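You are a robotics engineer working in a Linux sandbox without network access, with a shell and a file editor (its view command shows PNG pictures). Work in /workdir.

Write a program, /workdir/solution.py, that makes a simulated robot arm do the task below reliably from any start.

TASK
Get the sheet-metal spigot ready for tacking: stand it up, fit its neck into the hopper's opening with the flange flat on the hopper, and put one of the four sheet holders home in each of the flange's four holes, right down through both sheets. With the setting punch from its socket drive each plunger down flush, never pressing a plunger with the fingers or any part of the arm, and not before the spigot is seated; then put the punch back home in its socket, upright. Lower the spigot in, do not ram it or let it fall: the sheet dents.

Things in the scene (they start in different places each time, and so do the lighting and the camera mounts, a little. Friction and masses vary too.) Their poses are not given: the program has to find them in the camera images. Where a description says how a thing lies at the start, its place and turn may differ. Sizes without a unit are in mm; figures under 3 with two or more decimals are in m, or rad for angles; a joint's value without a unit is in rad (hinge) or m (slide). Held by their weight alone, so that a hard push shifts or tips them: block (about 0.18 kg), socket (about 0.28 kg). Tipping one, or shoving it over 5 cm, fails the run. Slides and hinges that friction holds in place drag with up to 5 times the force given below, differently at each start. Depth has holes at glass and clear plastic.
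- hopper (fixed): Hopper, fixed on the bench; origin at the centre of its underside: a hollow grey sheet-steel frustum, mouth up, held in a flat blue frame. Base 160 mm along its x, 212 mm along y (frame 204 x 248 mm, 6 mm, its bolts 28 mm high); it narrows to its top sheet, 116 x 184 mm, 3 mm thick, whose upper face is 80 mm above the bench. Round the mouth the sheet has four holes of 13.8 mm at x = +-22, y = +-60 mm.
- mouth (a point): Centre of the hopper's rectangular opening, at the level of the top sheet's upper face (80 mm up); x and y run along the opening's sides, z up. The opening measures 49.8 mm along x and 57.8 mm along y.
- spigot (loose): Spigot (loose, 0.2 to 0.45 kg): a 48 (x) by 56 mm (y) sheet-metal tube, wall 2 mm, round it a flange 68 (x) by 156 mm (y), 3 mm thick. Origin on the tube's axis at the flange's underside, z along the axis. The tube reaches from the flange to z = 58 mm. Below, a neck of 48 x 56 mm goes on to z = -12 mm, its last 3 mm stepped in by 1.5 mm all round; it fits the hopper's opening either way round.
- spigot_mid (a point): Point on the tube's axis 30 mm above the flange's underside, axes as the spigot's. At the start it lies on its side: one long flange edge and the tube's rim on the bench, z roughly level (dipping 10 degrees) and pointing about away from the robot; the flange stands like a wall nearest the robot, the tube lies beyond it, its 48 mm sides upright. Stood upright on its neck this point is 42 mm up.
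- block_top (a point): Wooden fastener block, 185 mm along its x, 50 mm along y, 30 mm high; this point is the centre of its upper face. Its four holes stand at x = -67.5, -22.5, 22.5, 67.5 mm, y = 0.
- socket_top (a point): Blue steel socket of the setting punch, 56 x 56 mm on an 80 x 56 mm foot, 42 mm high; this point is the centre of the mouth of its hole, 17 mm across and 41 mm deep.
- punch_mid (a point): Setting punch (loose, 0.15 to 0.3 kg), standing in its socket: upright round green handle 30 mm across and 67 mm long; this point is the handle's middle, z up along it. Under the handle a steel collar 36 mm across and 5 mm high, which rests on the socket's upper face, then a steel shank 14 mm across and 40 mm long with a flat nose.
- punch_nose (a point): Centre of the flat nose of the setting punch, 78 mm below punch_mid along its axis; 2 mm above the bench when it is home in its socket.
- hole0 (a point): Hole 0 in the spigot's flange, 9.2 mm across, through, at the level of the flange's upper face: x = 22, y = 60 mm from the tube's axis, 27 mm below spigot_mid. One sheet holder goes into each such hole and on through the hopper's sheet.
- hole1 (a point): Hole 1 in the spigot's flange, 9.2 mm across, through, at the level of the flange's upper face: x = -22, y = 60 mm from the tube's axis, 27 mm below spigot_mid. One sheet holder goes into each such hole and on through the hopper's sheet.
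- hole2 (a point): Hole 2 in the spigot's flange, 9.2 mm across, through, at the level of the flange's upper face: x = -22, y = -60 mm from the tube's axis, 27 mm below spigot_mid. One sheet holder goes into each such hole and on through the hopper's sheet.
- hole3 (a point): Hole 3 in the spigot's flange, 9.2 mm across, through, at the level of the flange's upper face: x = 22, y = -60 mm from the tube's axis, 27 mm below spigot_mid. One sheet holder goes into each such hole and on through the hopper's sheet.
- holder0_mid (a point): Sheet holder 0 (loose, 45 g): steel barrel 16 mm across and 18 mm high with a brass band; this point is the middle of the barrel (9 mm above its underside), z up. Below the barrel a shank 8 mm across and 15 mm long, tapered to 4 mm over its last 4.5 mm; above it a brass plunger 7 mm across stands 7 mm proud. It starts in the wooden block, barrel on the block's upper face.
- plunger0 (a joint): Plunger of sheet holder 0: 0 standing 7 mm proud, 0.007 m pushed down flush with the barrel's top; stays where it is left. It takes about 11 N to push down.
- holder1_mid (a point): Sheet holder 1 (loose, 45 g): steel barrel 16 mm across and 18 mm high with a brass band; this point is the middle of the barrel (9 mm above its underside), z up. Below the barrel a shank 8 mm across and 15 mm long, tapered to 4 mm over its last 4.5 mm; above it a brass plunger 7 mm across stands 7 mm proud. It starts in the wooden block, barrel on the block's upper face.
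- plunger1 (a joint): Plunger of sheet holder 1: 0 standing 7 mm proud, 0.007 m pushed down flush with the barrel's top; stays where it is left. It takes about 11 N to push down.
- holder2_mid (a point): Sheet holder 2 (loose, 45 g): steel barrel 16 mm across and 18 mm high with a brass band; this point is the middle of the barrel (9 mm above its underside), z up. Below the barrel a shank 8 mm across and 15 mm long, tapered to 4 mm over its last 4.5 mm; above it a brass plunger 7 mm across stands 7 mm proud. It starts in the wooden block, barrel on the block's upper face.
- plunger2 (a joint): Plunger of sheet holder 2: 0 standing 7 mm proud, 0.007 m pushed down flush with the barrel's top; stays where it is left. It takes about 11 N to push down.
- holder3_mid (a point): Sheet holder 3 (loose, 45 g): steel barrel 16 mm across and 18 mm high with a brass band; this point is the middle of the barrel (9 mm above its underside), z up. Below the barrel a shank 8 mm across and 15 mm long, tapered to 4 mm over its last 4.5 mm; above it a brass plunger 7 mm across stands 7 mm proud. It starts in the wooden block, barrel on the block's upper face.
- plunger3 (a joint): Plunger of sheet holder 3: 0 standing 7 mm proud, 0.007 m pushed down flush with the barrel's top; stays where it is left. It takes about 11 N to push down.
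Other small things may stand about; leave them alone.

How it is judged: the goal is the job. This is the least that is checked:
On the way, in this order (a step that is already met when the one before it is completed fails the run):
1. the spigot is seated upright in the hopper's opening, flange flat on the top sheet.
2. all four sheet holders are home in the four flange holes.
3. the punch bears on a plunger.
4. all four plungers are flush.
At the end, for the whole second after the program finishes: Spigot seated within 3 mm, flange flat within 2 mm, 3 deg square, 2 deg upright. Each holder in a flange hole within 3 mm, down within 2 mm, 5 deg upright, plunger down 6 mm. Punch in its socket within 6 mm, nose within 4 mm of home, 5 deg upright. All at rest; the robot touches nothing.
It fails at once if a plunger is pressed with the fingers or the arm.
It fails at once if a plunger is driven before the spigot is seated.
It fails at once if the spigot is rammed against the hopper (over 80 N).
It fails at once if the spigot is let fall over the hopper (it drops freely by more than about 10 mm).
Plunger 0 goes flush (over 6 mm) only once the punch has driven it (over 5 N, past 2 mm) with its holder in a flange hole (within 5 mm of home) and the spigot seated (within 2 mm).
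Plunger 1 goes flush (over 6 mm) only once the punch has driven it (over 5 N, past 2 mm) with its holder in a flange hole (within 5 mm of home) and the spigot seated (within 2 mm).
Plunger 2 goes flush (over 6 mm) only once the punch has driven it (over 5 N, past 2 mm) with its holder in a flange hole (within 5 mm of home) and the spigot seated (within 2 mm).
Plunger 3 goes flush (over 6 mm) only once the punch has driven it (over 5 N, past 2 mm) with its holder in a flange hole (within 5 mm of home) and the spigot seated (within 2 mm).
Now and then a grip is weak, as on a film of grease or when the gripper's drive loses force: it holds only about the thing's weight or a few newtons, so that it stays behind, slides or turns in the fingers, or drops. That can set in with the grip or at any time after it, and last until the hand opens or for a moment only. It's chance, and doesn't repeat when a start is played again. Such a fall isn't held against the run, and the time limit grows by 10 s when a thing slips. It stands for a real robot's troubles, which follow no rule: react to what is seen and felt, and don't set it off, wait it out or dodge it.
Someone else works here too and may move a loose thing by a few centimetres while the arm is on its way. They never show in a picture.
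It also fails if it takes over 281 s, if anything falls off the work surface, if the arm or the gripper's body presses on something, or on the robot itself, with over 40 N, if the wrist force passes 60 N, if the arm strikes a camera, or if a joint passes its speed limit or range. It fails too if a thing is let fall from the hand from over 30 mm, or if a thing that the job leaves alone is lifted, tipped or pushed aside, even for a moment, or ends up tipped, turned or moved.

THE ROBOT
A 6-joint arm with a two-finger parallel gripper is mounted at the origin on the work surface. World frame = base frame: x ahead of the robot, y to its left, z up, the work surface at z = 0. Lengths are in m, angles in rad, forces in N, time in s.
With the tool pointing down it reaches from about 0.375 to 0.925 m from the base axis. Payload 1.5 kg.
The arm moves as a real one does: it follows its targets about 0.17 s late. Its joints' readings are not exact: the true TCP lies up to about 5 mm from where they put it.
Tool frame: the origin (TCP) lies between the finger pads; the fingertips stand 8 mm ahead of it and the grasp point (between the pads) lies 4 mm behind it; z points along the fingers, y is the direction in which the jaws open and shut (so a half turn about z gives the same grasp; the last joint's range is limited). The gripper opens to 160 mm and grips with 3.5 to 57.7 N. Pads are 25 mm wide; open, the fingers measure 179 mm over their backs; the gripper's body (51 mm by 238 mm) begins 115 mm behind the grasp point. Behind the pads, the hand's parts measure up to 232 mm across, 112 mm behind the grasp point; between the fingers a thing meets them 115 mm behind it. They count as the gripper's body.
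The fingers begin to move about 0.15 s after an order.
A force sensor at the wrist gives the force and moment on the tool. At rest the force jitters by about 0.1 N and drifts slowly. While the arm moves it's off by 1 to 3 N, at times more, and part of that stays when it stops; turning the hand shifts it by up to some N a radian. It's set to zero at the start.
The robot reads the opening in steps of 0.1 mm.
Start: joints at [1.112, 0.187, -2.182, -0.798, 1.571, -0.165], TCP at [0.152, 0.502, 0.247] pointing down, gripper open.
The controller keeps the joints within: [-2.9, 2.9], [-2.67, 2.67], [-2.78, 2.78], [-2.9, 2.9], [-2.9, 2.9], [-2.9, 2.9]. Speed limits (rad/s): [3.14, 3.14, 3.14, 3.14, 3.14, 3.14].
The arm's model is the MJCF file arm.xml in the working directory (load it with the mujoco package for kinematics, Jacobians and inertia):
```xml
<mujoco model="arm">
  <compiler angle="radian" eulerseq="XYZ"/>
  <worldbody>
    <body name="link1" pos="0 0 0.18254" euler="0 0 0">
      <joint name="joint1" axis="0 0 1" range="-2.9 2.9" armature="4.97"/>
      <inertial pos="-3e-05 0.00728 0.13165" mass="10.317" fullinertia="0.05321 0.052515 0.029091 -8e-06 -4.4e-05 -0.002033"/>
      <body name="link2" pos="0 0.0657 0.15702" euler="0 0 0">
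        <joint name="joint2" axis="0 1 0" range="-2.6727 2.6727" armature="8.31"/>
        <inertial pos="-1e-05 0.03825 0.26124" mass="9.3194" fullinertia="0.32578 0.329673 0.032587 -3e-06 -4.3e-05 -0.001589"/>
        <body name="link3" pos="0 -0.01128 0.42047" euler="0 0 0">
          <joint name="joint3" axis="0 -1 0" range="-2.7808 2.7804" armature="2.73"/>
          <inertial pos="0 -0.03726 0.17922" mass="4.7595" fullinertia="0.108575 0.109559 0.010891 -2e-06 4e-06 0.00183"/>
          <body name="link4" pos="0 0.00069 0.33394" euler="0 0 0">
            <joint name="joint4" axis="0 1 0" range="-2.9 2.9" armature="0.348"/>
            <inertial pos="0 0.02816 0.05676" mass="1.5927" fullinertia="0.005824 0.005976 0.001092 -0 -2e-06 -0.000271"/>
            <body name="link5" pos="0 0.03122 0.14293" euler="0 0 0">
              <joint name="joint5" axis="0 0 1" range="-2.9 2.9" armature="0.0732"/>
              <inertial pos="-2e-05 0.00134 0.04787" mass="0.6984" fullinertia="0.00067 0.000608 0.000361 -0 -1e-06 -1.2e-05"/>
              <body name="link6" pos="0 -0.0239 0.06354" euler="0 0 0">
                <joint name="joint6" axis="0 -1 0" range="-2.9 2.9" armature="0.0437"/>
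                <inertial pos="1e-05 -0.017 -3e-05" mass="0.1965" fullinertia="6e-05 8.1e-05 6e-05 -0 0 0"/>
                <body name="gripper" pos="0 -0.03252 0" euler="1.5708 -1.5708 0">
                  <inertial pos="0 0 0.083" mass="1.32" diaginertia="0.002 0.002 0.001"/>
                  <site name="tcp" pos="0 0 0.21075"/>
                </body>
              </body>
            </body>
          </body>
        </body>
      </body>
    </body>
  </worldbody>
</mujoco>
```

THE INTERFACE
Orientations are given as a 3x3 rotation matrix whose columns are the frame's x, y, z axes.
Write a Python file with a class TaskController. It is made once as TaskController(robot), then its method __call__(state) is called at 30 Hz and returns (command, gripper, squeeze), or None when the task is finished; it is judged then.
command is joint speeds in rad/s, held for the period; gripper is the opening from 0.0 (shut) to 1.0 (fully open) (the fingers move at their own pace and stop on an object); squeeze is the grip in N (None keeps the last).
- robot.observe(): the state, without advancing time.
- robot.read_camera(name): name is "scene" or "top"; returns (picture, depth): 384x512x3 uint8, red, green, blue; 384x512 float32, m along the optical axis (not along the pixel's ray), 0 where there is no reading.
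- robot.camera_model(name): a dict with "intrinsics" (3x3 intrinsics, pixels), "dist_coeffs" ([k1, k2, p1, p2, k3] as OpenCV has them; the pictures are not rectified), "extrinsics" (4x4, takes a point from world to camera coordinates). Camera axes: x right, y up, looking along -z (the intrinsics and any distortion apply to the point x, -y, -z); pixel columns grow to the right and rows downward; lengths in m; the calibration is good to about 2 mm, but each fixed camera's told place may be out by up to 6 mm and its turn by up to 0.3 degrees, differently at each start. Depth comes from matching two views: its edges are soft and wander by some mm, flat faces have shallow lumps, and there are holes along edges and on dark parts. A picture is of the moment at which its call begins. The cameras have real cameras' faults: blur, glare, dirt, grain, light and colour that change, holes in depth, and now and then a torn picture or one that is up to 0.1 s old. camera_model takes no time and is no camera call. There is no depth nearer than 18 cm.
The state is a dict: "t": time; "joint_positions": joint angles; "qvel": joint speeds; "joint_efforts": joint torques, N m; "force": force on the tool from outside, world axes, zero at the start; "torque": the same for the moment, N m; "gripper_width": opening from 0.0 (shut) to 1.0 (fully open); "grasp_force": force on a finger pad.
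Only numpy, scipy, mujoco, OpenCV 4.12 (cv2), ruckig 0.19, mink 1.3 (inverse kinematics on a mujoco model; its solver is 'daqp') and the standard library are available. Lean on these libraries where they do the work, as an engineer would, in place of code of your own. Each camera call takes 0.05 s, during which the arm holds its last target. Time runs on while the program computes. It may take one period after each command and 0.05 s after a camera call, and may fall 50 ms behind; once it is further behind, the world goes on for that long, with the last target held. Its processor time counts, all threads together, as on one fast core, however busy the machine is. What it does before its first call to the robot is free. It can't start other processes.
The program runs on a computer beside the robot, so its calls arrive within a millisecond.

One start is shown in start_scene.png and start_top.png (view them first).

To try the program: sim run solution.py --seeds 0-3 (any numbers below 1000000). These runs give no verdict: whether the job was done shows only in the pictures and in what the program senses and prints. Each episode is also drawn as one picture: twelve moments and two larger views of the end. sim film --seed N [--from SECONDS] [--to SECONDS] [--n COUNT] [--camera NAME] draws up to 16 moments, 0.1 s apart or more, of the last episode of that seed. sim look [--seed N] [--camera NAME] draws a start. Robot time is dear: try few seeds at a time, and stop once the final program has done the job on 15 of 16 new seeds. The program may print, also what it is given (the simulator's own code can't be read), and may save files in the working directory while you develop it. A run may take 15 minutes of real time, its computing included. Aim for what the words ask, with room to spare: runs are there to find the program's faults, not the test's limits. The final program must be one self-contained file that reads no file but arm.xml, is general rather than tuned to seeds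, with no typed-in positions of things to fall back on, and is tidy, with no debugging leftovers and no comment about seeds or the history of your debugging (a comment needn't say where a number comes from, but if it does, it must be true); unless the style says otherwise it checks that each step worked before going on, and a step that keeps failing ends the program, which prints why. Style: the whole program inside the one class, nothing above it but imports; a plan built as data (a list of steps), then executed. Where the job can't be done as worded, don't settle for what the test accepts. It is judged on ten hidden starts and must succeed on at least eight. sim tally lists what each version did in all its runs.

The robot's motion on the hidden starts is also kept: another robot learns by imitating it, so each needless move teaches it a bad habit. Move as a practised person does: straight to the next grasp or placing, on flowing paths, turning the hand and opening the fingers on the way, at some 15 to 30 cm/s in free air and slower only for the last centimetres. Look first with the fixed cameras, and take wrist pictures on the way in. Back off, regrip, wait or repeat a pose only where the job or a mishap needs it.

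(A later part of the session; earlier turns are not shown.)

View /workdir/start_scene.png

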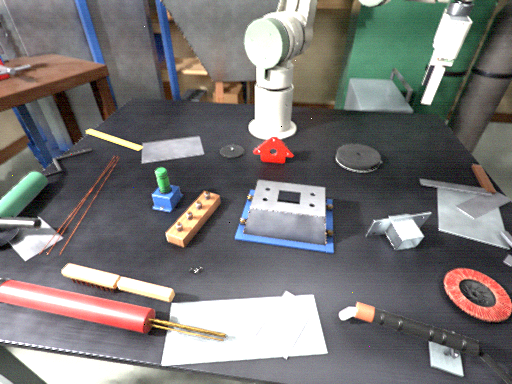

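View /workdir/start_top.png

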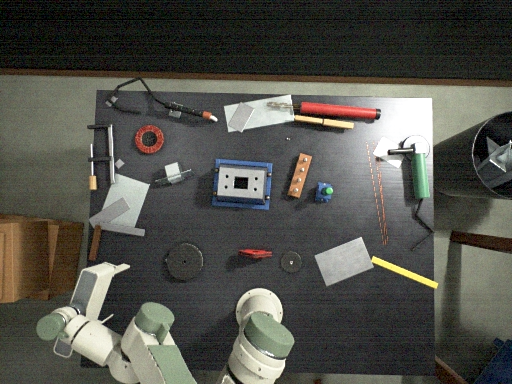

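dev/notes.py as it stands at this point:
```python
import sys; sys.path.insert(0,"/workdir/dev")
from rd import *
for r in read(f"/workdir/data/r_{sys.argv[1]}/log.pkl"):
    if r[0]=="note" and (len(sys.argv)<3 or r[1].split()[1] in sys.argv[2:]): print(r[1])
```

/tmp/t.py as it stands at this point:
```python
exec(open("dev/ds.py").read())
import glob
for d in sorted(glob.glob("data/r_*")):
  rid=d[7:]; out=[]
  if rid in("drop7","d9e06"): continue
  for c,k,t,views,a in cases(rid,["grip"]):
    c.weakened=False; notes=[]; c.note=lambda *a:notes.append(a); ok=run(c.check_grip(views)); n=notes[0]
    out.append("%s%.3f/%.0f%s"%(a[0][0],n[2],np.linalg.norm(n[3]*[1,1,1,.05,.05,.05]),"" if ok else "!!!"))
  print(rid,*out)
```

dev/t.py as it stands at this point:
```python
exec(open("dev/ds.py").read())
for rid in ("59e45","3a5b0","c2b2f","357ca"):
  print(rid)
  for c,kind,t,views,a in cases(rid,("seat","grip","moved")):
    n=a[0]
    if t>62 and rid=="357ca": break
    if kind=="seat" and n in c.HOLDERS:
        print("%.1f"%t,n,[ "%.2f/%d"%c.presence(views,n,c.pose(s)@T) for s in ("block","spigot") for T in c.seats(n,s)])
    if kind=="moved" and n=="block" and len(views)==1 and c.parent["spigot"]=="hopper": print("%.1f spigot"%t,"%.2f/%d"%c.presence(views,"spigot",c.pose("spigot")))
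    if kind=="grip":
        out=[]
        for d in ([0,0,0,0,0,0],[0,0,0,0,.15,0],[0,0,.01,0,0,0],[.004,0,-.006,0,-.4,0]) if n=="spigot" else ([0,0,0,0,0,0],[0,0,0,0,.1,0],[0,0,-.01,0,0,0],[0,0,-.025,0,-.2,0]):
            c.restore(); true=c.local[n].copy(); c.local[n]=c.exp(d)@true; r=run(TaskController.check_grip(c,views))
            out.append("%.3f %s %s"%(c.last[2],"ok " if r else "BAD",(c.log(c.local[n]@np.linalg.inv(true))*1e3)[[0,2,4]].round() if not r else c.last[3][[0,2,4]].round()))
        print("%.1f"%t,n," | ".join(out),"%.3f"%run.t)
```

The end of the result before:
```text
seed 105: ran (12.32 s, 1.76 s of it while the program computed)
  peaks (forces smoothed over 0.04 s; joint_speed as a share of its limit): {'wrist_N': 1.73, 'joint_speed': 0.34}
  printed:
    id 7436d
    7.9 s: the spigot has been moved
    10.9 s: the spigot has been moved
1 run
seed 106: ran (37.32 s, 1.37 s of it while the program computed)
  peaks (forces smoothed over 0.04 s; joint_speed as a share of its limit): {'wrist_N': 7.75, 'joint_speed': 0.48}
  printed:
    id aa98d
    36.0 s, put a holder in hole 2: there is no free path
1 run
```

```bash
cd /workdir && cat > dev/margins.py <<'E'
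exec(open("dev/ds.py").read())
import glob
def start(rid):
    f=Fake(rid); c=C(f); r=next(r for r in f.L if r[0]=="dump"); views=[]
    for v in r[3]:
        f.ids=list(v["ids"]); w=c.snap(v["camera"],len(f.ids)); w.update(v); views.append(w)
    run(c.fit(views,["world"])); return c,views
RIDS=[d[7:] for d in sorted(glob.glob("data/r_*")) if "drop" not in d and "scat" not in d]
if __name__=="__main__":
  for rid in RIDS:
    c,views=start(rid); print(rid,end=" ")
    for name in ("hopper","spigot","block","punch"):
        rests=c.rests(name)[:1] if name!="punch" else [c.frame((0,0,.0805))]
        pts=c.foreground(views,[]); pts=pts[np.linalg.norm(pts[:,:2],axis=1)<.9]; out=[]
        for k in range(3):
            s,P=run(c.search(views,name,rests,pts))
            if P is None: break
            out.append((s,P)); pts=pts[np.linalg.norm(pts[:,:2]-P[:2,3],axis=1)>(.16 if name=="hopper" else .1)]
        out.sort(key=lambda o:-o[0])
        print(name[:2],"(%3d,%3d)"%tuple(out[0][1][:2,3]*100),*["%.2f"%o[0] for o in out],end=" | ")
        if name=="spigot": P=out[0][1]; print("head %3d"%np.degrees(np.arctan2(P[1,2],P[0,2])-np.arctan2(P[1,3],P[0,3])),"2nd(%d,%d)"%tuple(out[1][1][:2,3]*100),end=" | ")
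        run(c.settle(views,name,out[0][1]))
    print()
E
python dev/margins.py; python dev/notes.py 7436d find
```

```text
03975 ho ( 58, -6) 0.30 -0.13 -0.15 | sp ( 43, 37) 0.11 0.05 -0.01 | head -57 2nd(57,-65) | bl ( 55,-25) 0.27 0.08 0.05 | pu ( 51,-40) 0.20 -0.05 -0.18 | 
09cdb ho ( 60, -1) 0.30 -0.14 -0.24 | sp ( 51, 24) 0.12 0.06 0.01 | head -35 2nd(56,-65) | bl ( 51,-23) 0.21 0.05 0.02 | pu ( 53,-32) 0.15 -0.05 -0.06 | 
2012e ho ( 55,  2) 0.29 -0.13 -0.23 | sp ( 44, 28) 0.13 0.05 -0.01 | head -23 2nd(57,-66) | bl ( 46,-35) 0.24 0.07 0.05 | pu ( 49,-22) 0.13 -0.08 -0.14 | 
2705b ho ( 43, -9) 0.31 -0.14 -0.16 | sp ( 52, 37) 0.12 0.04 -0.02 | head -57 2nd(59,-65) | bl ( 53,-31) 0.28 0.09 0.06 | pu ( 41,-42) 0.22 -0.14 -0.15 | 
357ca ho ( 46,  5) 0.32 -0.14 -0.16 | sp ( 46, 33) 0.15 0.05 -0.01 | head -35 2nd(57,-65) | bl ( 50,-27) 0.25 0.02 0.00 | pu ( 44,-15) 0.17 -0.12 -0.15 | 
38c91 ho ( 50,-10) 0.32 -0.13 -0.18 | sp ( 52, 35) 0.14 0.05 -0.01 | head -39 2nd(57,-65) | bl ( 46,-33) 0.23 0.04 0.02 | pu ( 48,-43) 0.20 -0.06 -0.12 | 
3a5b0 ho ( 69,  8) 0.30 -0.13 -0.17 | sp ( 51, 22) 0.13 0.04 0.00 | head -49 2nd(56,-65) | bl ( 50,-30) 0.23 0.06 0.04 | pu ( 60,-23) 0.23 -0.06 -0.07 | 
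3f921 ho ( 65, -5) 0.27 -0.11 -0.24 | sp ( 39, 34) 0.10 0.05 -0.01 | head -33 2nd(57,-65) | bl ( 40,-37) 0.27 0.04 0.02 | pu ( 60,-26) 0.19 -0.06 -0.08 | 
4a4a8 ho ( 48, -8) 0.29 -0.12 -0.16 | sp ( 51, 31) 0.14 0.07 0.00 | head -31 2nd(57,-64) | bl ( 51,-32) 0.29 0.04 0.02 | pu ( 42,-43) 0.24 0.02 -0.13 | 
54efa ho ( 55,-12) 0.28 -0.15 -0.24 | sp ( 35, 31) 0.14 0.05 0.01 | head -10 2nd(59,-64) | bl ( 53,-33) 0.25 0.07 0.06 | pu ( 47,-43) 0.19 -0.04 -0.16 | 
7436d ho ( 67, -2) 0.23 -0.15 -0.15 | sp ( 56,-65) 0.05 0.05 -0.01 | head -36 2nd(36,29) | bl ( 58,-29) 0.24 0.06 0.02 | pu ( 58,-39) 0.14 -0.02 -0.11 | 
81465 ho ( 59,  1) 0.27 -0.13 -0.17 | sp ( 52, 31) 0.16 0.06 0.02 | head  -4 2nd(56,-65) | bl ( 56,-16) 0.25 0.07 0.03 | pu ( 51,-33) 0.23 -0.05 -0.13 | 
8ccef ho ( 50,  3) 0.29 -0.12 -0.24 | sp ( 40, 38) 0.11 0.05 0.01 | head -58 2nd(55,-65) | bl ( 60,-20) 0.23 0.07 0.04 | pu ( 41,-31) 0.19 -0.06 -0.12 | 
a8ead ho ( 49, -7) 0.31 -0.14 -0.21 | sp ( 37, 22) 0.16 0.05 -0.00 | head -11 2nd(57,-65) | bl ( 55,-27) 0.28 0.05 0.02 | pu ( 42,-40) 0.24 -0.05 -0.11 | 
aa98d ho ( 60,  0) 0.28 -0.09 -0.19 | sp ( 51, 34) 0.12 0.06 0.01 | head -59 2nd(56,-65) | bl ( 52,-30) 0.25 0.07 0.05 | pu ( 50,-20) 0.19 -0.04 -0.10 | 
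aeab2 ho ( 56, -9) 0.29 -0.15 -0.18 | sp ( 49, 44) 0.17 0.04 0.01 | head -18 2nd(57,-65) | bl ( 41,-27) 0.24 0.04 0.02 | pu ( 51,-41) 0.19 -0.05 -0.14 | 
b59ec ho ( 57, -4) 0.30 -0.12 -0.17 | sp ( 38, 23) 0.14 0.05 0.00 | head  -9 2nd(57,-65) | bl ( 46,-43) 0.28 0.04 0.02 | pu ( 54,-26) 0.20 -0.04 -0.06 | 
c1aad ho ( 64,  4) 0.24 -0.12 -0.14 | sp ( 49, 39) 0.12 0.06 -0.01 | head -37 2nd(56,-65) | bl ( 42,-30) 0.29 0.04 0.03 | pu ( 54,-15) 0.17 0.03 -0.08 | 
c2b2f ho ( 70, -1) 0.30 -0.15 -0.21 | sp ( 49, 23) 0.12 0.06 -0.01 | head -62 2nd(56,-65) | bl ( 45,-44) 0.26 0.05 0.05 | pu ( 61,-23) 0.19 -0.06 -0.07 | 
c8465 ho ( 61,  2) 0.29 -0.14 -0.21 | sp ( 53, 34) 0.13 0.06 -0.00 | head -45 2nd(59,-64) | bl ( 53,-17) 0.23 0.04 0.04 | pu ( 55,-33) 0.19 -0.05 -0.15 | 
d9e06 ho ( 53,-10) 0.25 -0.11 -0.18 | sp ( 44, 19) 0.13 0.04 -0.00 | head -11 2nd(57,-65) | bl ( 42,-28) 0.25 0.05 0.04 | pu ( 43,-40) 0.17 -0.06 -0.07 | 
e9fc8 ho ( 63, 10) 0.30 -0.13 -0.18 | sp ( 47, 29) 0.13 0.05 0.01 | head -35 2nd(56,-65) | bl ( 49,-31) 0.27 0.05 0.02 | pu ( 58,-11) 0.18 -0.02 -0.07 | 
0.47 find hopper 0.2265174
0.63 find spigot 0.05278127
0.80 find block 0.242338
0.97 find punch 0.14416483
8.61 find spigot 0.070733786
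```

```bash
cd /workdir && cat > /tmp/t.py <<'E'
__name__="x"; exec(open("dev/margins.py").read())
C.WORKSPACE=((0.05,-.85,.007),(1.05,.85,.27))
for rid in RIDS:
    c,views=start(rid); print(rid,end=" ")
    for name in ("hopper","spigot","block"):
        rests=c.rests(name)[:1]
        pts=c.foreground(views,[]); pts=pts[np.linalg.norm(pts[:,:2],axis=1)<.9]; out=[]
        for k in range(1 if name=="hopper" else 3):
            s,P=run(c.search(views,name,rests,pts))
            run(c.settle(views,name,P)); F=c.pose(name); e=[]
            for v in views:
                st=c.stage(v["q"],v["width"],c.poses()); e.append(c.best_shift(c.edge_rows(v,[name],st))[1].get(name,0))
            out.append((s,P,c.presence(views,name,F)[0],e,[c.match([v],name,F[None])[0] for v in views])); pts=pts[np.linalg.norm(pts[:,:2]-P[:2,3],axis=1)>.1]
        out.sort(key=lambda o:-o[0])
        if name!="hopper":
            for o in out[:2]: print("(%3d,%3d) %5.2f [%5.2f %5.2f] p%.2f e%.2f,%.2f"%(*o[1][:2,3]*100,o[0],*o[4],o[2],*o[3]),end=" | ")
        run(c.settle(views,name,out[0][1]))
    print()
    if rid=="7436d":
        ims=[]
        for v in views:
            o=np.round(c.project(v["camera"],np.array([.37,.29,.03]))[0]).astype(int)-45
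            ims.append(cv2.resize(np.clip(v["picture"][o[1]:o[1]+90,o[0]:o[0]+90,::-1],0,255).astype(np.uint8),None,fx=5,fy=5))
            vv,u=np.mgrid[o[1]:o[1]+90,o[0]:o[0]+90]; d=v["depth"][vv,u]; z=(c.local[v["camera"]][:3,3]+c.rays(v["camera"],np.stack([u,vv],-1))*d[...,None])[...,2]
            im=cv2.applyColorMap(np.clip((z+.01)*3000,0,255).astype(np.uint8),cv2.COLORMAP_JET); im[d==0]=0; ims.append(cv2.resize(im,None,fx=5,fy=5,interpolation=0))
        cv2.imwrite("out/a.png",tile(ims))
E
python /tmp/t.py
```

View /workdir/out/a.png

```text
03975 ( 43, 37)  0.11 [ 0.13  0.09] p0.85 e0.68,0.67 | ( 56,-65)  0.05 [ 0.03  0.03] p0.90 e0.59,0.42 | ( 55,-25)  0.27 [ 0.28  0.24] p0.94 e0.76,0.83 | ( 18, 35)  0.08 [ 0.06  0.05] p0.68 e0.23,0.21 | 
09cdb ( 51, 24)  0.11 [ 0.14  0.09] p0.85 e0.71,0.71 | ( 56,-65)  0.06 [ 0.05  0.05] p0.89 e0.56,0.50 | ( 51,-23)  0.21 [ 0.24  0.17] p0.89 e0.76,0.83 | ( 19, 34)  0.05 [-0.00  0.04] p0.66 e0.29,0.18 | 
2012e ( 44, 28)  0.13 [ 0.16  0.10] p0.90 e0.61,0.69 | ( 56,-65)  0.05 [ 0.02  0.02] p0.87 e0.52,0.42 | ( 46,-35)  0.24 [ 0.26  0.21] p0.96 e0.81,0.69 | ( 21, 34)  0.07 [-0.02  0.11] p0.68 e0.31,0.11 | 
2705b ( 52, 37)  0.12 [ 0.16  0.06] p0.90 e0.68,0.69 | ( 59,-65)  0.04 [ 0.01  0.03] p0.79 e0.59,0.32 | ( 53,-31)  0.28 [ 0.32  0.23] p0.93 e0.74,0.68 | ( 17, 31)  0.06 [ 0.01  0.08] p0.70 e0.26,0.16 | 
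357ca ( 46, 33)  0.14 [ 0.17  0.12] p0.86 e0.74,0.70 | ( 57,-64)  0.05 [ 0.04  0.03] p0.86 e0.54,0.43 | ( 50,-27)  0.25 [ 0.25  0.25] p0.94 e0.80,0.84 | ( 84,-24)  0.01 [-0.06  0.04] p0.72 e0.60,0.60 | 
38c91 ( 52, 35)  0.15 [ 0.16  0.11] p0.88 e0.62,0.70 | ( 58,-64)  0.05 [ 0.03  0.02] p0.76 e0.63,0.51 | ( 46,-33)  0.24 [ 0.24  0.23] p0.96 e0.69,0.80 | ( 20, 35)  0.04 [-0.00  0.05] p0.65 e0.28,0.22 | 
3a5b0 ( 51, 22)  0.14 [ 0.18  0.11] p0.88 e0.74,0.72 | ( 56,-65)  0.04 [ 0.04  0.04] p0.84 e0.56,0.54 | ( 50,-30)  0.23 [ 0.20  0.24] p0.94 e0.73,0.81 | ( 87,-25)  0.06 [ 0.01  0.10] p0.89 e0.63,0.64 | 
3f921 ( 39, 34)  0.11 [ 0.15  0.04] p0.90 e0.72,0.71 | ( 57,-65)  0.05 [ 0.04  0.03] p0.84 e0.47,0.46 | ( 40,-37)  0.27 [ 0.25  0.24] p0.94 e0.73,0.80 | ( 87,-26)  0.03 [ 0.03  0.05] p0.93 e0.61,0.65 | 
4a4a8 ( 51, 31)  0.14 [ 0.18  0.09] p0.88 e0.74,0.69 | ( 58,-65)  0.06 [ 0.06  0.05] p0.89 e0.55,0.45 | ( 51,-32)  0.28 [ 0.30  0.23] p0.93 e0.77,0.72 | ( 18, 31)  0.04 [-0.01  0.06] p0.69 e0.32,0.11 | 
54efa ( 35, 31)  0.14 [ 0.17  0.09] p0.90 e0.59,0.76 | ( 59,-64)  0.05 [-0.01  0.01] p0.73 e0.48,0.47 | ( 53,-33)  0.24 [ 0.26  0.23] p0.95 e0.75,0.84 | ( 24, 35)  0.07 [ 0.05  0.06] p0.69 e0.12,0.33 | 
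7436d ( 36, 30)  0.05 [ 0.07  0.00] p0.78 e0.64,0.59 | ( 56,-65)  0.05 [-0.06  0.04] p0.76 e0.53,0.53 | ( 58,-29)  0.24 [ 0.23  0.24] p0.91 e0.74,0.68 | ( 23, 34)  0.06 [ 0.04  0.03] p0.70 e0.26,0.21 | 
81465 ( 52, 31)  0.15 [ 0.19  0.08] p0.90 e0.69,0.66 | ( 56,-65)  0.06 [ 0.06  0.04] p0.87 e0.43,0.52 | ( 56,-16)  0.25 [ 0.28  0.19] p0.96 e0.76,0.84 | ( 18, 33)  0.07 [ 0.05  0.06] p0.71 e0.23,0.16 | 
8ccef ( 41, 38)  0.11 [ 0.14  0.05] p0.85 e0.76,0.67 | ( 56,-65)  0.05 [ 0.02 -0.03] p0.71 e0.70,0.33 | ( 60,-20)  0.24 [ 0.19  0.29] p0.88 e0.78,0.70 | ( 18, 32)  0.07 [ 0.06  0.04] p0.72 e0.32,0.17 | 
a8ead ( 37, 22)  0.16 [ 0.15  0.14] p0.89 e0.70,0.63 | ( 56,-65)  0.05 [ 0.05  0.02] p0.82 e0.70,0.38 | ( 55,-27)  0.27 [ 0.26  0.22] p0.91 e0.75,0.77 | ( 21, 31)  0.05 [ 0.01  0.05] p0.69 e0.48,0.15 | 
aa98d ( 52, 34)  0.12 [ 0.15  0.07] p0.84 e0.69,0.65 | ( 57,-65)  0.06 [ 0.07  0.02] p0.79 e0.60,0.30 | ( 52,-30)  0.26 [ 0.30  0.21] p0.97 e0.78,0.71 | ( 19, 30)  0.07 [ 0.00  0.09] p0.72 e0.30,0.14 | 
aeab2 ( 49, 44)  0.17 [ 0.18  0.14] p0.92 e0.67,0.66 | ( 57,-65)  0.05 [ 0.03 -0.05] p0.72 e0.49,0.47 | ( 41,-27)  0.24 [ 0.23  0.23] p0.96 e0.79,0.78 | ( 64,-65)  0.03 [ 0.04  0.02] p0.94 e0.46,0.43 | 
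b59ec ( 38, 23)  0.14 [ 0.16  0.07] p0.91 e0.72,0.74 | ( 57,-65)  0.05 [ 0.04  0.04] p0.86 e0.55,0.53 | ( 46,-43)  0.28 [ 0.28  0.27] p0.98 e0.74,0.62 | ( 22, 32)  0.04 [-0.02  0.06] p0.66 e0.26,0.20 | 
c1aad ( 49, 39)  0.12 [ 0.14  0.08] p0.82 e0.70,0.68 | ( 57,-65)  0.05 [ 0.00 -0.01] p0.71 e0.63,0.48 | ( 42,-30)  0.28 [ 0.27  0.26] p0.94 e0.72,0.77 | ( 35,-30)  0.05 [ 0.07  0.05] p0.63 e0.56,0.50 | 
c2b2f ( 49, 23)  0.12 [ 0.18  0.06] p0.91 e0.70,0.82 | ( 56,-65)  0.06 [ 0.05  0.03] p0.89 e0.61,0.41 | ( 45,-44)  0.26 [ 0.25  0.25] p0.95 e0.70,0.74 | ( 18, 30)  0.05 [ 0.03  0.06] p0.69 e0.46,0.14 | 
c8465 ( 54, 33)  0.13 [ 0.14  0.10] p0.89 e0.70,0.77 | ( 59,-65)  0.06 [ 0.03 -0.01] p0.74 e0.57,0.44 | ( 53,-16)  0.22 [ 0.26  0.17] p0.90 e0.67,0.85 | ( 18, 32)  0.04 [-0.00  0.07] p0.69 e0.20,0.14 | 
d9e06 ( 44, 19)  0.13 [ 0.17  0.08] p0.89 e0.56,0.76 | ( 56,-65)  0.04 [ 0.03  0.02] p0.86 e0.55,0.51 | ( 42,-28)  0.26 [ 0.29  0.21] p0.93 e0.78,0.79 | ( 19, 33)  0.05 [ 0.02  0.06] p0.69 e0.32,0.18 | 
e9fc8 ( 47, 30)  0.13 [ 0.17  0.08] p0.84 e0.58,0.65 | ( 56,-65)  0.05 [ 0.02  0.05] p0.77 e0.37,0.52 | ( 48,-31)  0.26 [ 0.28  0.22] p0.91 e0.68,0.71 | ( 19, 33)  0.04 [ 0.03  0.06] p0.67 e0.18,0.14 |
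```

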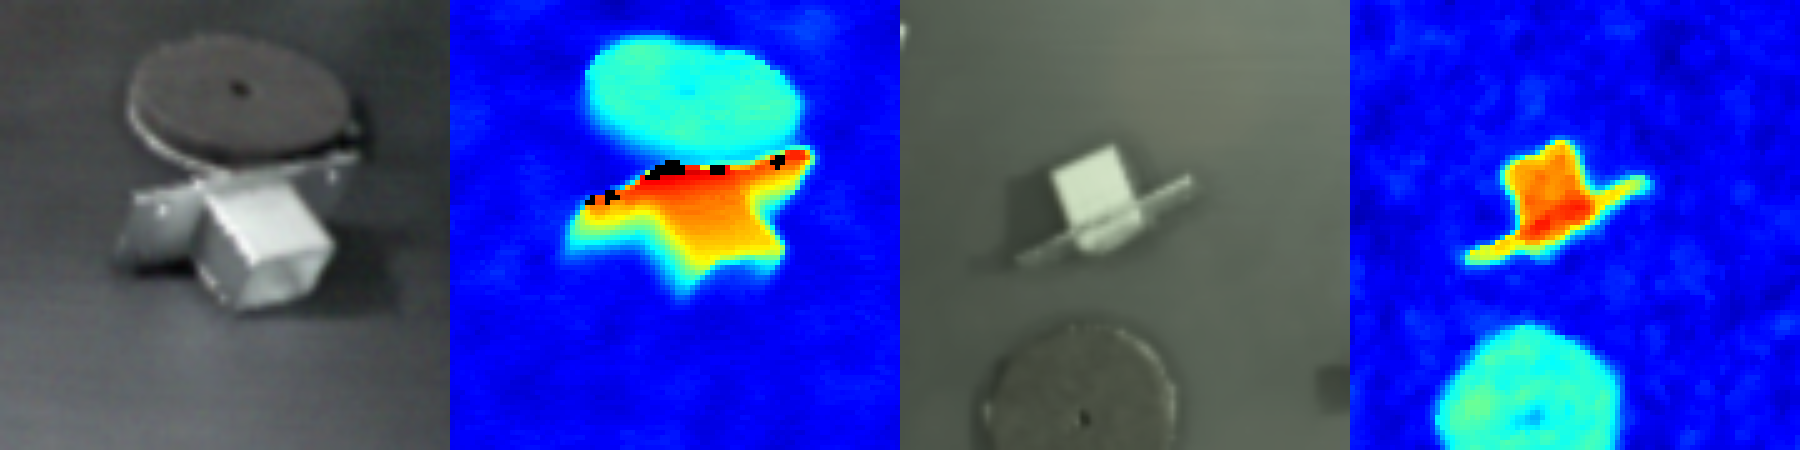

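```bash
cd /workdir && cat > /tmp/t.py <<'E'
__name__="x"; exec(open("dev/margins.py").read())
for rid in RIDS:
    c,views=start(rid); print(rid,end=" ")
    for name in ("hopper","block","punch","spigot"):
        rests=c.rests(name)[:1] if name!="punch" else [c.frame((0,0,.0805))]
        allp=pts=c.foreground(views,[]); pts=pts[np.linalg.norm(pts[:,:2],axis=1)<.9]; out=[]
        for k in range(1 if name=="hopper" else 2):
            s,P=run(c.search(views,name,rests,pts))
            S=c.surface[name]@P[:3,:3].T+P[:3,3]; hi=allp[allp[:,2]>.5*S[:,2].max()]; d=cKDTree(S[:,:2]).query(hi[:,:2])[0]
            out.append((s,P,((d>.02)&(d<.05)).sum()/(d<.02).sum())); pts=pts[np.linalg.norm(pts[:,:2]-P[:2,3],axis=1)>.1]
        out.sort(key=lambda o:-o[0])
        for o in out: print("%5.2f u%.2f"%(o[0],o[2]),end=" ")
        print("|",end=" ")
        run(c.settle(views,name,out[0][1]))
        if name=="hopper": run(c.fit(views,[name]))
    print(out[0][1][:2,3])
E
python /tmp/t.py; cat > /tmp/h.py <<'E'
exec(open("dev/ds.py").read())
for c,k,t,views,a in cases("aa98d",["hop"]):
    if t<35: continue
    print(t,c.held,c.exit,a)
    o=c.obstruction
    def ob(start,goal,pieces,free,width):
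        r=o(start,goal,pieces,free,width)
        if r is not None:
            d=c.data.contact.dist; near=[(tuple(map(str,c.owner[g])),round(x*1e3,1)) for g,x in zip(c.data.contact.geom,d) if x<.014 and {"left","right","gripper","link6","link4",c.held}&set(c.owner[g]) and not set(c.owner[g])<={"left","right","gripper","link6","link4","link3",c.held}]
            print("%.2f free %.2f"%(r,free),(c.course(start,pieces,r)-start)[:3]*1e3,near[:3])
        return r
    c.obstruction=ob
    try: run(c.hop(*a))
    except c.Mishap as e: print(e)
E
python /tmp/h.py
```

```text
03975  0.30 u0.01 |  0.28 u0.02  0.07 u0.37 |  0.24 u0.01 -0.02 u0.09 |  0.12 u0.01  0.05 u0.12 | [0.43 0.38]
09cdb  0.30 u0.00 |  0.26 u0.13  0.04 u0.33 |  0.20 u0.00 -0.04 u0.16 |  0.13 u0.01  0.07 u0.15 | [0.52 0.25]
2012e  0.29 u0.00 |  0.28 u0.01  0.08 u0.41 |  0.18 u0.00 -0.07 u0.09 |  0.14 u0.00  0.05 u0.17 | [0.44 0.29]
2705b  0.31 u0.01 |  0.30 u0.01  0.07 u0.36 |  0.23 u0.00 -0.14 u1.00 |  0.12 u0.01  0.05 u0.16 | [0.52 0.38]
357ca  0.32 u0.00 |  0.26 u0.00  0.01 u0.53 |  0.18 u0.03 -0.13 u0.61 |  0.16 u0.00  0.05 u0.22 | [0.47 0.33]
38c91  0.32 u0.00 |  0.27 u0.06  0.04 u0.38 |  0.19 u0.00 -0.07 u0.22 |  0.15 u0.02  0.05 u0.20 | [0.53 0.36]
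3a5b0  0.30 u0.01 |  0.22 u0.03  0.04 u0.44 |  0.23 u0.00 -0.07 u0.18 |  0.13 u0.01  0.05 u0.12 | [0.52 0.22]
3f921  0.27 u0.00 |  0.26 u0.00  0.02 u0.40 |  0.22 u0.00 -0.06 u1.09 |  0.13 u0.00  0.05 u0.15 | [0.39 0.35]
4a4a8  0.29 u0.00 |  0.28 u0.00  0.04 u0.36 |  0.23 u0.04 -0.13 u0.00 |  0.14 u0.00  0.07 u0.12 | [0.52 0.32]
54efa  0.28 u0.00 |  0.27 u0.28  0.08 u0.66 |  0.22 u0.00 -0.03 u0.09 |  0.15 u0.02  0.05 u0.33 | [0.35 0.31]
7436d  0.23 u0.01 |  0.27 u0.12  0.07 u0.61 |  0.21 u0.00 -0.07 u0.26 |  0.15 u0.01  0.06 u0.24 | [0.37 0.3 ]
81465  0.27 u0.00 |  0.28 u0.03  0.08 u0.38 |  0.23 u0.00 -0.02 u0.03 |  0.18 u0.00  0.06 u0.14 | [0.53 0.32]
8ccef  0.29 u0.01 |  0.26 u0.00  0.07 u0.38 |  0.22 u0.05 -0.05 u0.17 |  0.11 u0.00  0.05 u0.15 | [0.41 0.39]
a8ead  0.31 u0.01 |  0.28 u0.01  0.05 u0.44 |  0.24 u0.00 -0.05 u0.08 |  0.18 u0.00  0.06 u0.12 | [0.38 0.22]
aa98d  0.28 u0.00 |  0.28 u0.05  0.07 u0.41 |  0.21 u0.01 -0.05 u0.12 |  0.11 u0.01  0.07 u0.15 | [0.52 0.34]
aeab2  0.29 u0.00 |  0.28 u0.02  0.03 u0.37 |  0.22 u0.00 -0.05 u0.14 |  0.18 u0.01  0.05 u0.27 | [0.5  0.44]
b59ec  0.30 u0.01 |  0.28 u0.01  0.04 u0.40 |  0.21 u0.00 -0.05 u0.25 |  0.14 u0.01  0.05 u0.15 | [0.38 0.23]
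c1aad  0.24 u0.01 |  0.28 u0.00  0.04 u0.37 |  0.22 u0.00 -0.06 u0.12 |  0.18 u0.01  0.05 u0.14 | [0.49 0.4 ]
c2b2f  0.30 u0.00 |  0.28 u0.00  0.05 u0.37 |  0.21 u0.00 -0.04 u0.27 |  0.13 u0.00  0.06 u0.16 | [0.49 0.23]
c8465  0.29 u0.00 |  0.25 u0.01  0.06 u0.39 |  0.21 u0.01 -0.06 u0.16 |  0.14 u0.00  0.06 u0.35 | [0.54 0.34]
d9e06  0.25 u0.00 |  0.26 u0.11  0.06 u0.41 |  0.23 u0.00 -0.05 u0.74 |  0.14 u0.00  0.05 u0.12 | [0.44 0.2 ]
e9fc8  0.30 u0.00 |  0.28 u0.00  0.04 u0.38 |  0.21 u0.00 -0.01 u0.08 |  0.15 u0.01  0.06 u0.11 | [0.48 0.3 ]
35.7083 holder3 [0.   0.   0.03] (array([-0.23,  0.61, -1.99, -1.02,  1.57, -0.21]), 0.01463165791447862)
0.67 free 0.32 [33.   46.57 52.48] [(('right', 'punch'), np.float64(8.6)), (('right', 'punch'), np.float64(8.6))]
0.67 free 0.32 [33.04 46.63 75.81] [(('right', 'punch'), np.float64(8.6)), (('right', 'punch'), np.float64(8.6))]
0.67 free 0.32 [32.84 46.34 80.94] [(('right', 'punch'), np.float64(8.9)), (('right', 'punch'), np.float64(8.9))]
0.67 free 0.32 [32.56 45.94 82.72] [(('right', 'punch'), np.float64(9.5))]
0.66 free 0.32 [32.23 45.47 81.9 ] [(('right', 'punch'), np.float64(9.9)), (('right', 'punch'), np.float64(9.9))]
0.66 free 0.32 [32.03 45.2  81.4 ] [(('right', 'punch'), np.float64(10.1))]
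0.66 free 0.32 [31.83 44.92 80.39] [(('right', 'punch'), np.float64(10.3)), (('right', 'punch'), np.float64(10.3))]
0.66 free 0.32 [31.63 44.64 79.03] [(('right', 'punch'), np.float64(10.6)), (('right', 'punch'), np.float64(10.6))]
0.66 free 0.32 [31.44 44.36 77.45] [(('right', 'punch'), np.float64(10.9)), (('right', 'punch'), np.float64(10.9))]
0.66 free 0.32 [31.25 44.1  75.74] [(('right', 'punch'), np.float64(11.2)), (('right', 'punch'), np.float64(11.2))]
0.66 free 0.32 [31.08 43.85 73.96] [(('right', 'punch'), np.float64(11.4)), (('right', 'punch'), np.float64(11.4))]
0.65 free 0.32 [30.91 43.62 72.16] [(('right', 'punch'), np.float64(11.7)), (('right', 'punch'), np.float64(11.7))]
0.65 free 0.32 [30.75 43.4  70.37] [(('right', 'punch'), np.float64(11.9)), (('right', 'punch'), np.float64(11.9))]
0.68 free 0.32 [35.18 49.64 76.06] [(('right', 'punch'), np.float64(5.5)), (('right', 'punch'), np.float64(5.5))]
0.68 free 0.32 [35.16 49.61 74.35] [(('right', 'punch'), np.float64(5.6)), (('right', 'punch'), np.float64(5.6))]
0.68 free 0.32 [35.14 49.59 72.68] [(('right', 'punch'), np.float64(5.6)), (('right', 'punch'), np.float64(5.6))]
0.68 free 0.32 [35.12 49.57 71.06] [(('right', 'punch'), np.float64(5.6)), (('right', 'punch'), np.float64(5.6))]
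0.68 free 0.32 [35.11 49.55 69.48] [(('right', 'punch'), np.float64(5.6)), (('right', 'punch'), np.float64(5.6))]
0.68 free 0.32 [35.1  49.53 67.95] [(('right', 'punch'), np.float64(5.6)), (('right', 'punch'), np.float64(5.6)), (('right', 'punch'), np.float64(5.6))]
0.68 free 0.32 [35.07 49.49 66.45] [(('right', 'punch'), np.float64(5.7)), (('right', 'punch'), np.float64(5.7)), (('right', 'punch'), np.float64(5.7))]
0.68 free 0.32 [35.04 49.44 65.01] [(('right', 'punch'), np.float64(5.7)), (('right', 'punch'), np.float64(5.7)), (('right', 'punch'), np.float64(5.7))]
0.68 free 0.32 [35.01 49.4  63.64] [(('right', 'punch'), np.float64(5.7)), (('right', 'punch'), np.float64(5.7)), (('right', 'punch'), np.float64(5.7))]
0.68 free 0.34 [32.17 45.4  62.45] [(('right', 'punch'), np.float64(9.8)), (('right', 'punch'), np.float64(9.8))]
0.68 free 0.34 [32.06 45.24 61.07] [(('right', 'punch'), np.float64(9.9)), (('right', 'punch'), np.float64(9.9))]
0.68 free 0.34 [31.95 45.09 59.76] [(('right', 'punch'), np.float64(10.1)), (('right', 'punch'), np.float64(10.1)), (('right', 'punch'), np.float64(10.1))]
0.68 free 0.34 [31.81 44.89 58.47] [(('right', 'punch'), np.float64(10.3)), (('right', 'punch'), np.float64(10.3))]
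0.68 free 0.34 [31.54 44.5  57.08] [(('right', 'punch'), np.float64(10.7)), (('right', 'punch'), np.float64(10.7)), (('right', 'punch'), np.float64(10.7))]
0.68 free 0.34 [31.28 44.14 55.78] [(('right', 'punch'), np.float64(11.1)), (('right', 'punch'), np.float64(11.1))]
0.67 free 0.34 [31.04 43.8  54.56] [(('right', 'punch'), np.float64(11.4)), (('right', 'punch'), np.float64(11.4))]
0.67 free 0.34 [30.81 43.47 53.4 ] [(('right', 'punch'), np.float64(11.8)), (('right', 'punch'), np.float64(11.8))]
there is no free path
```

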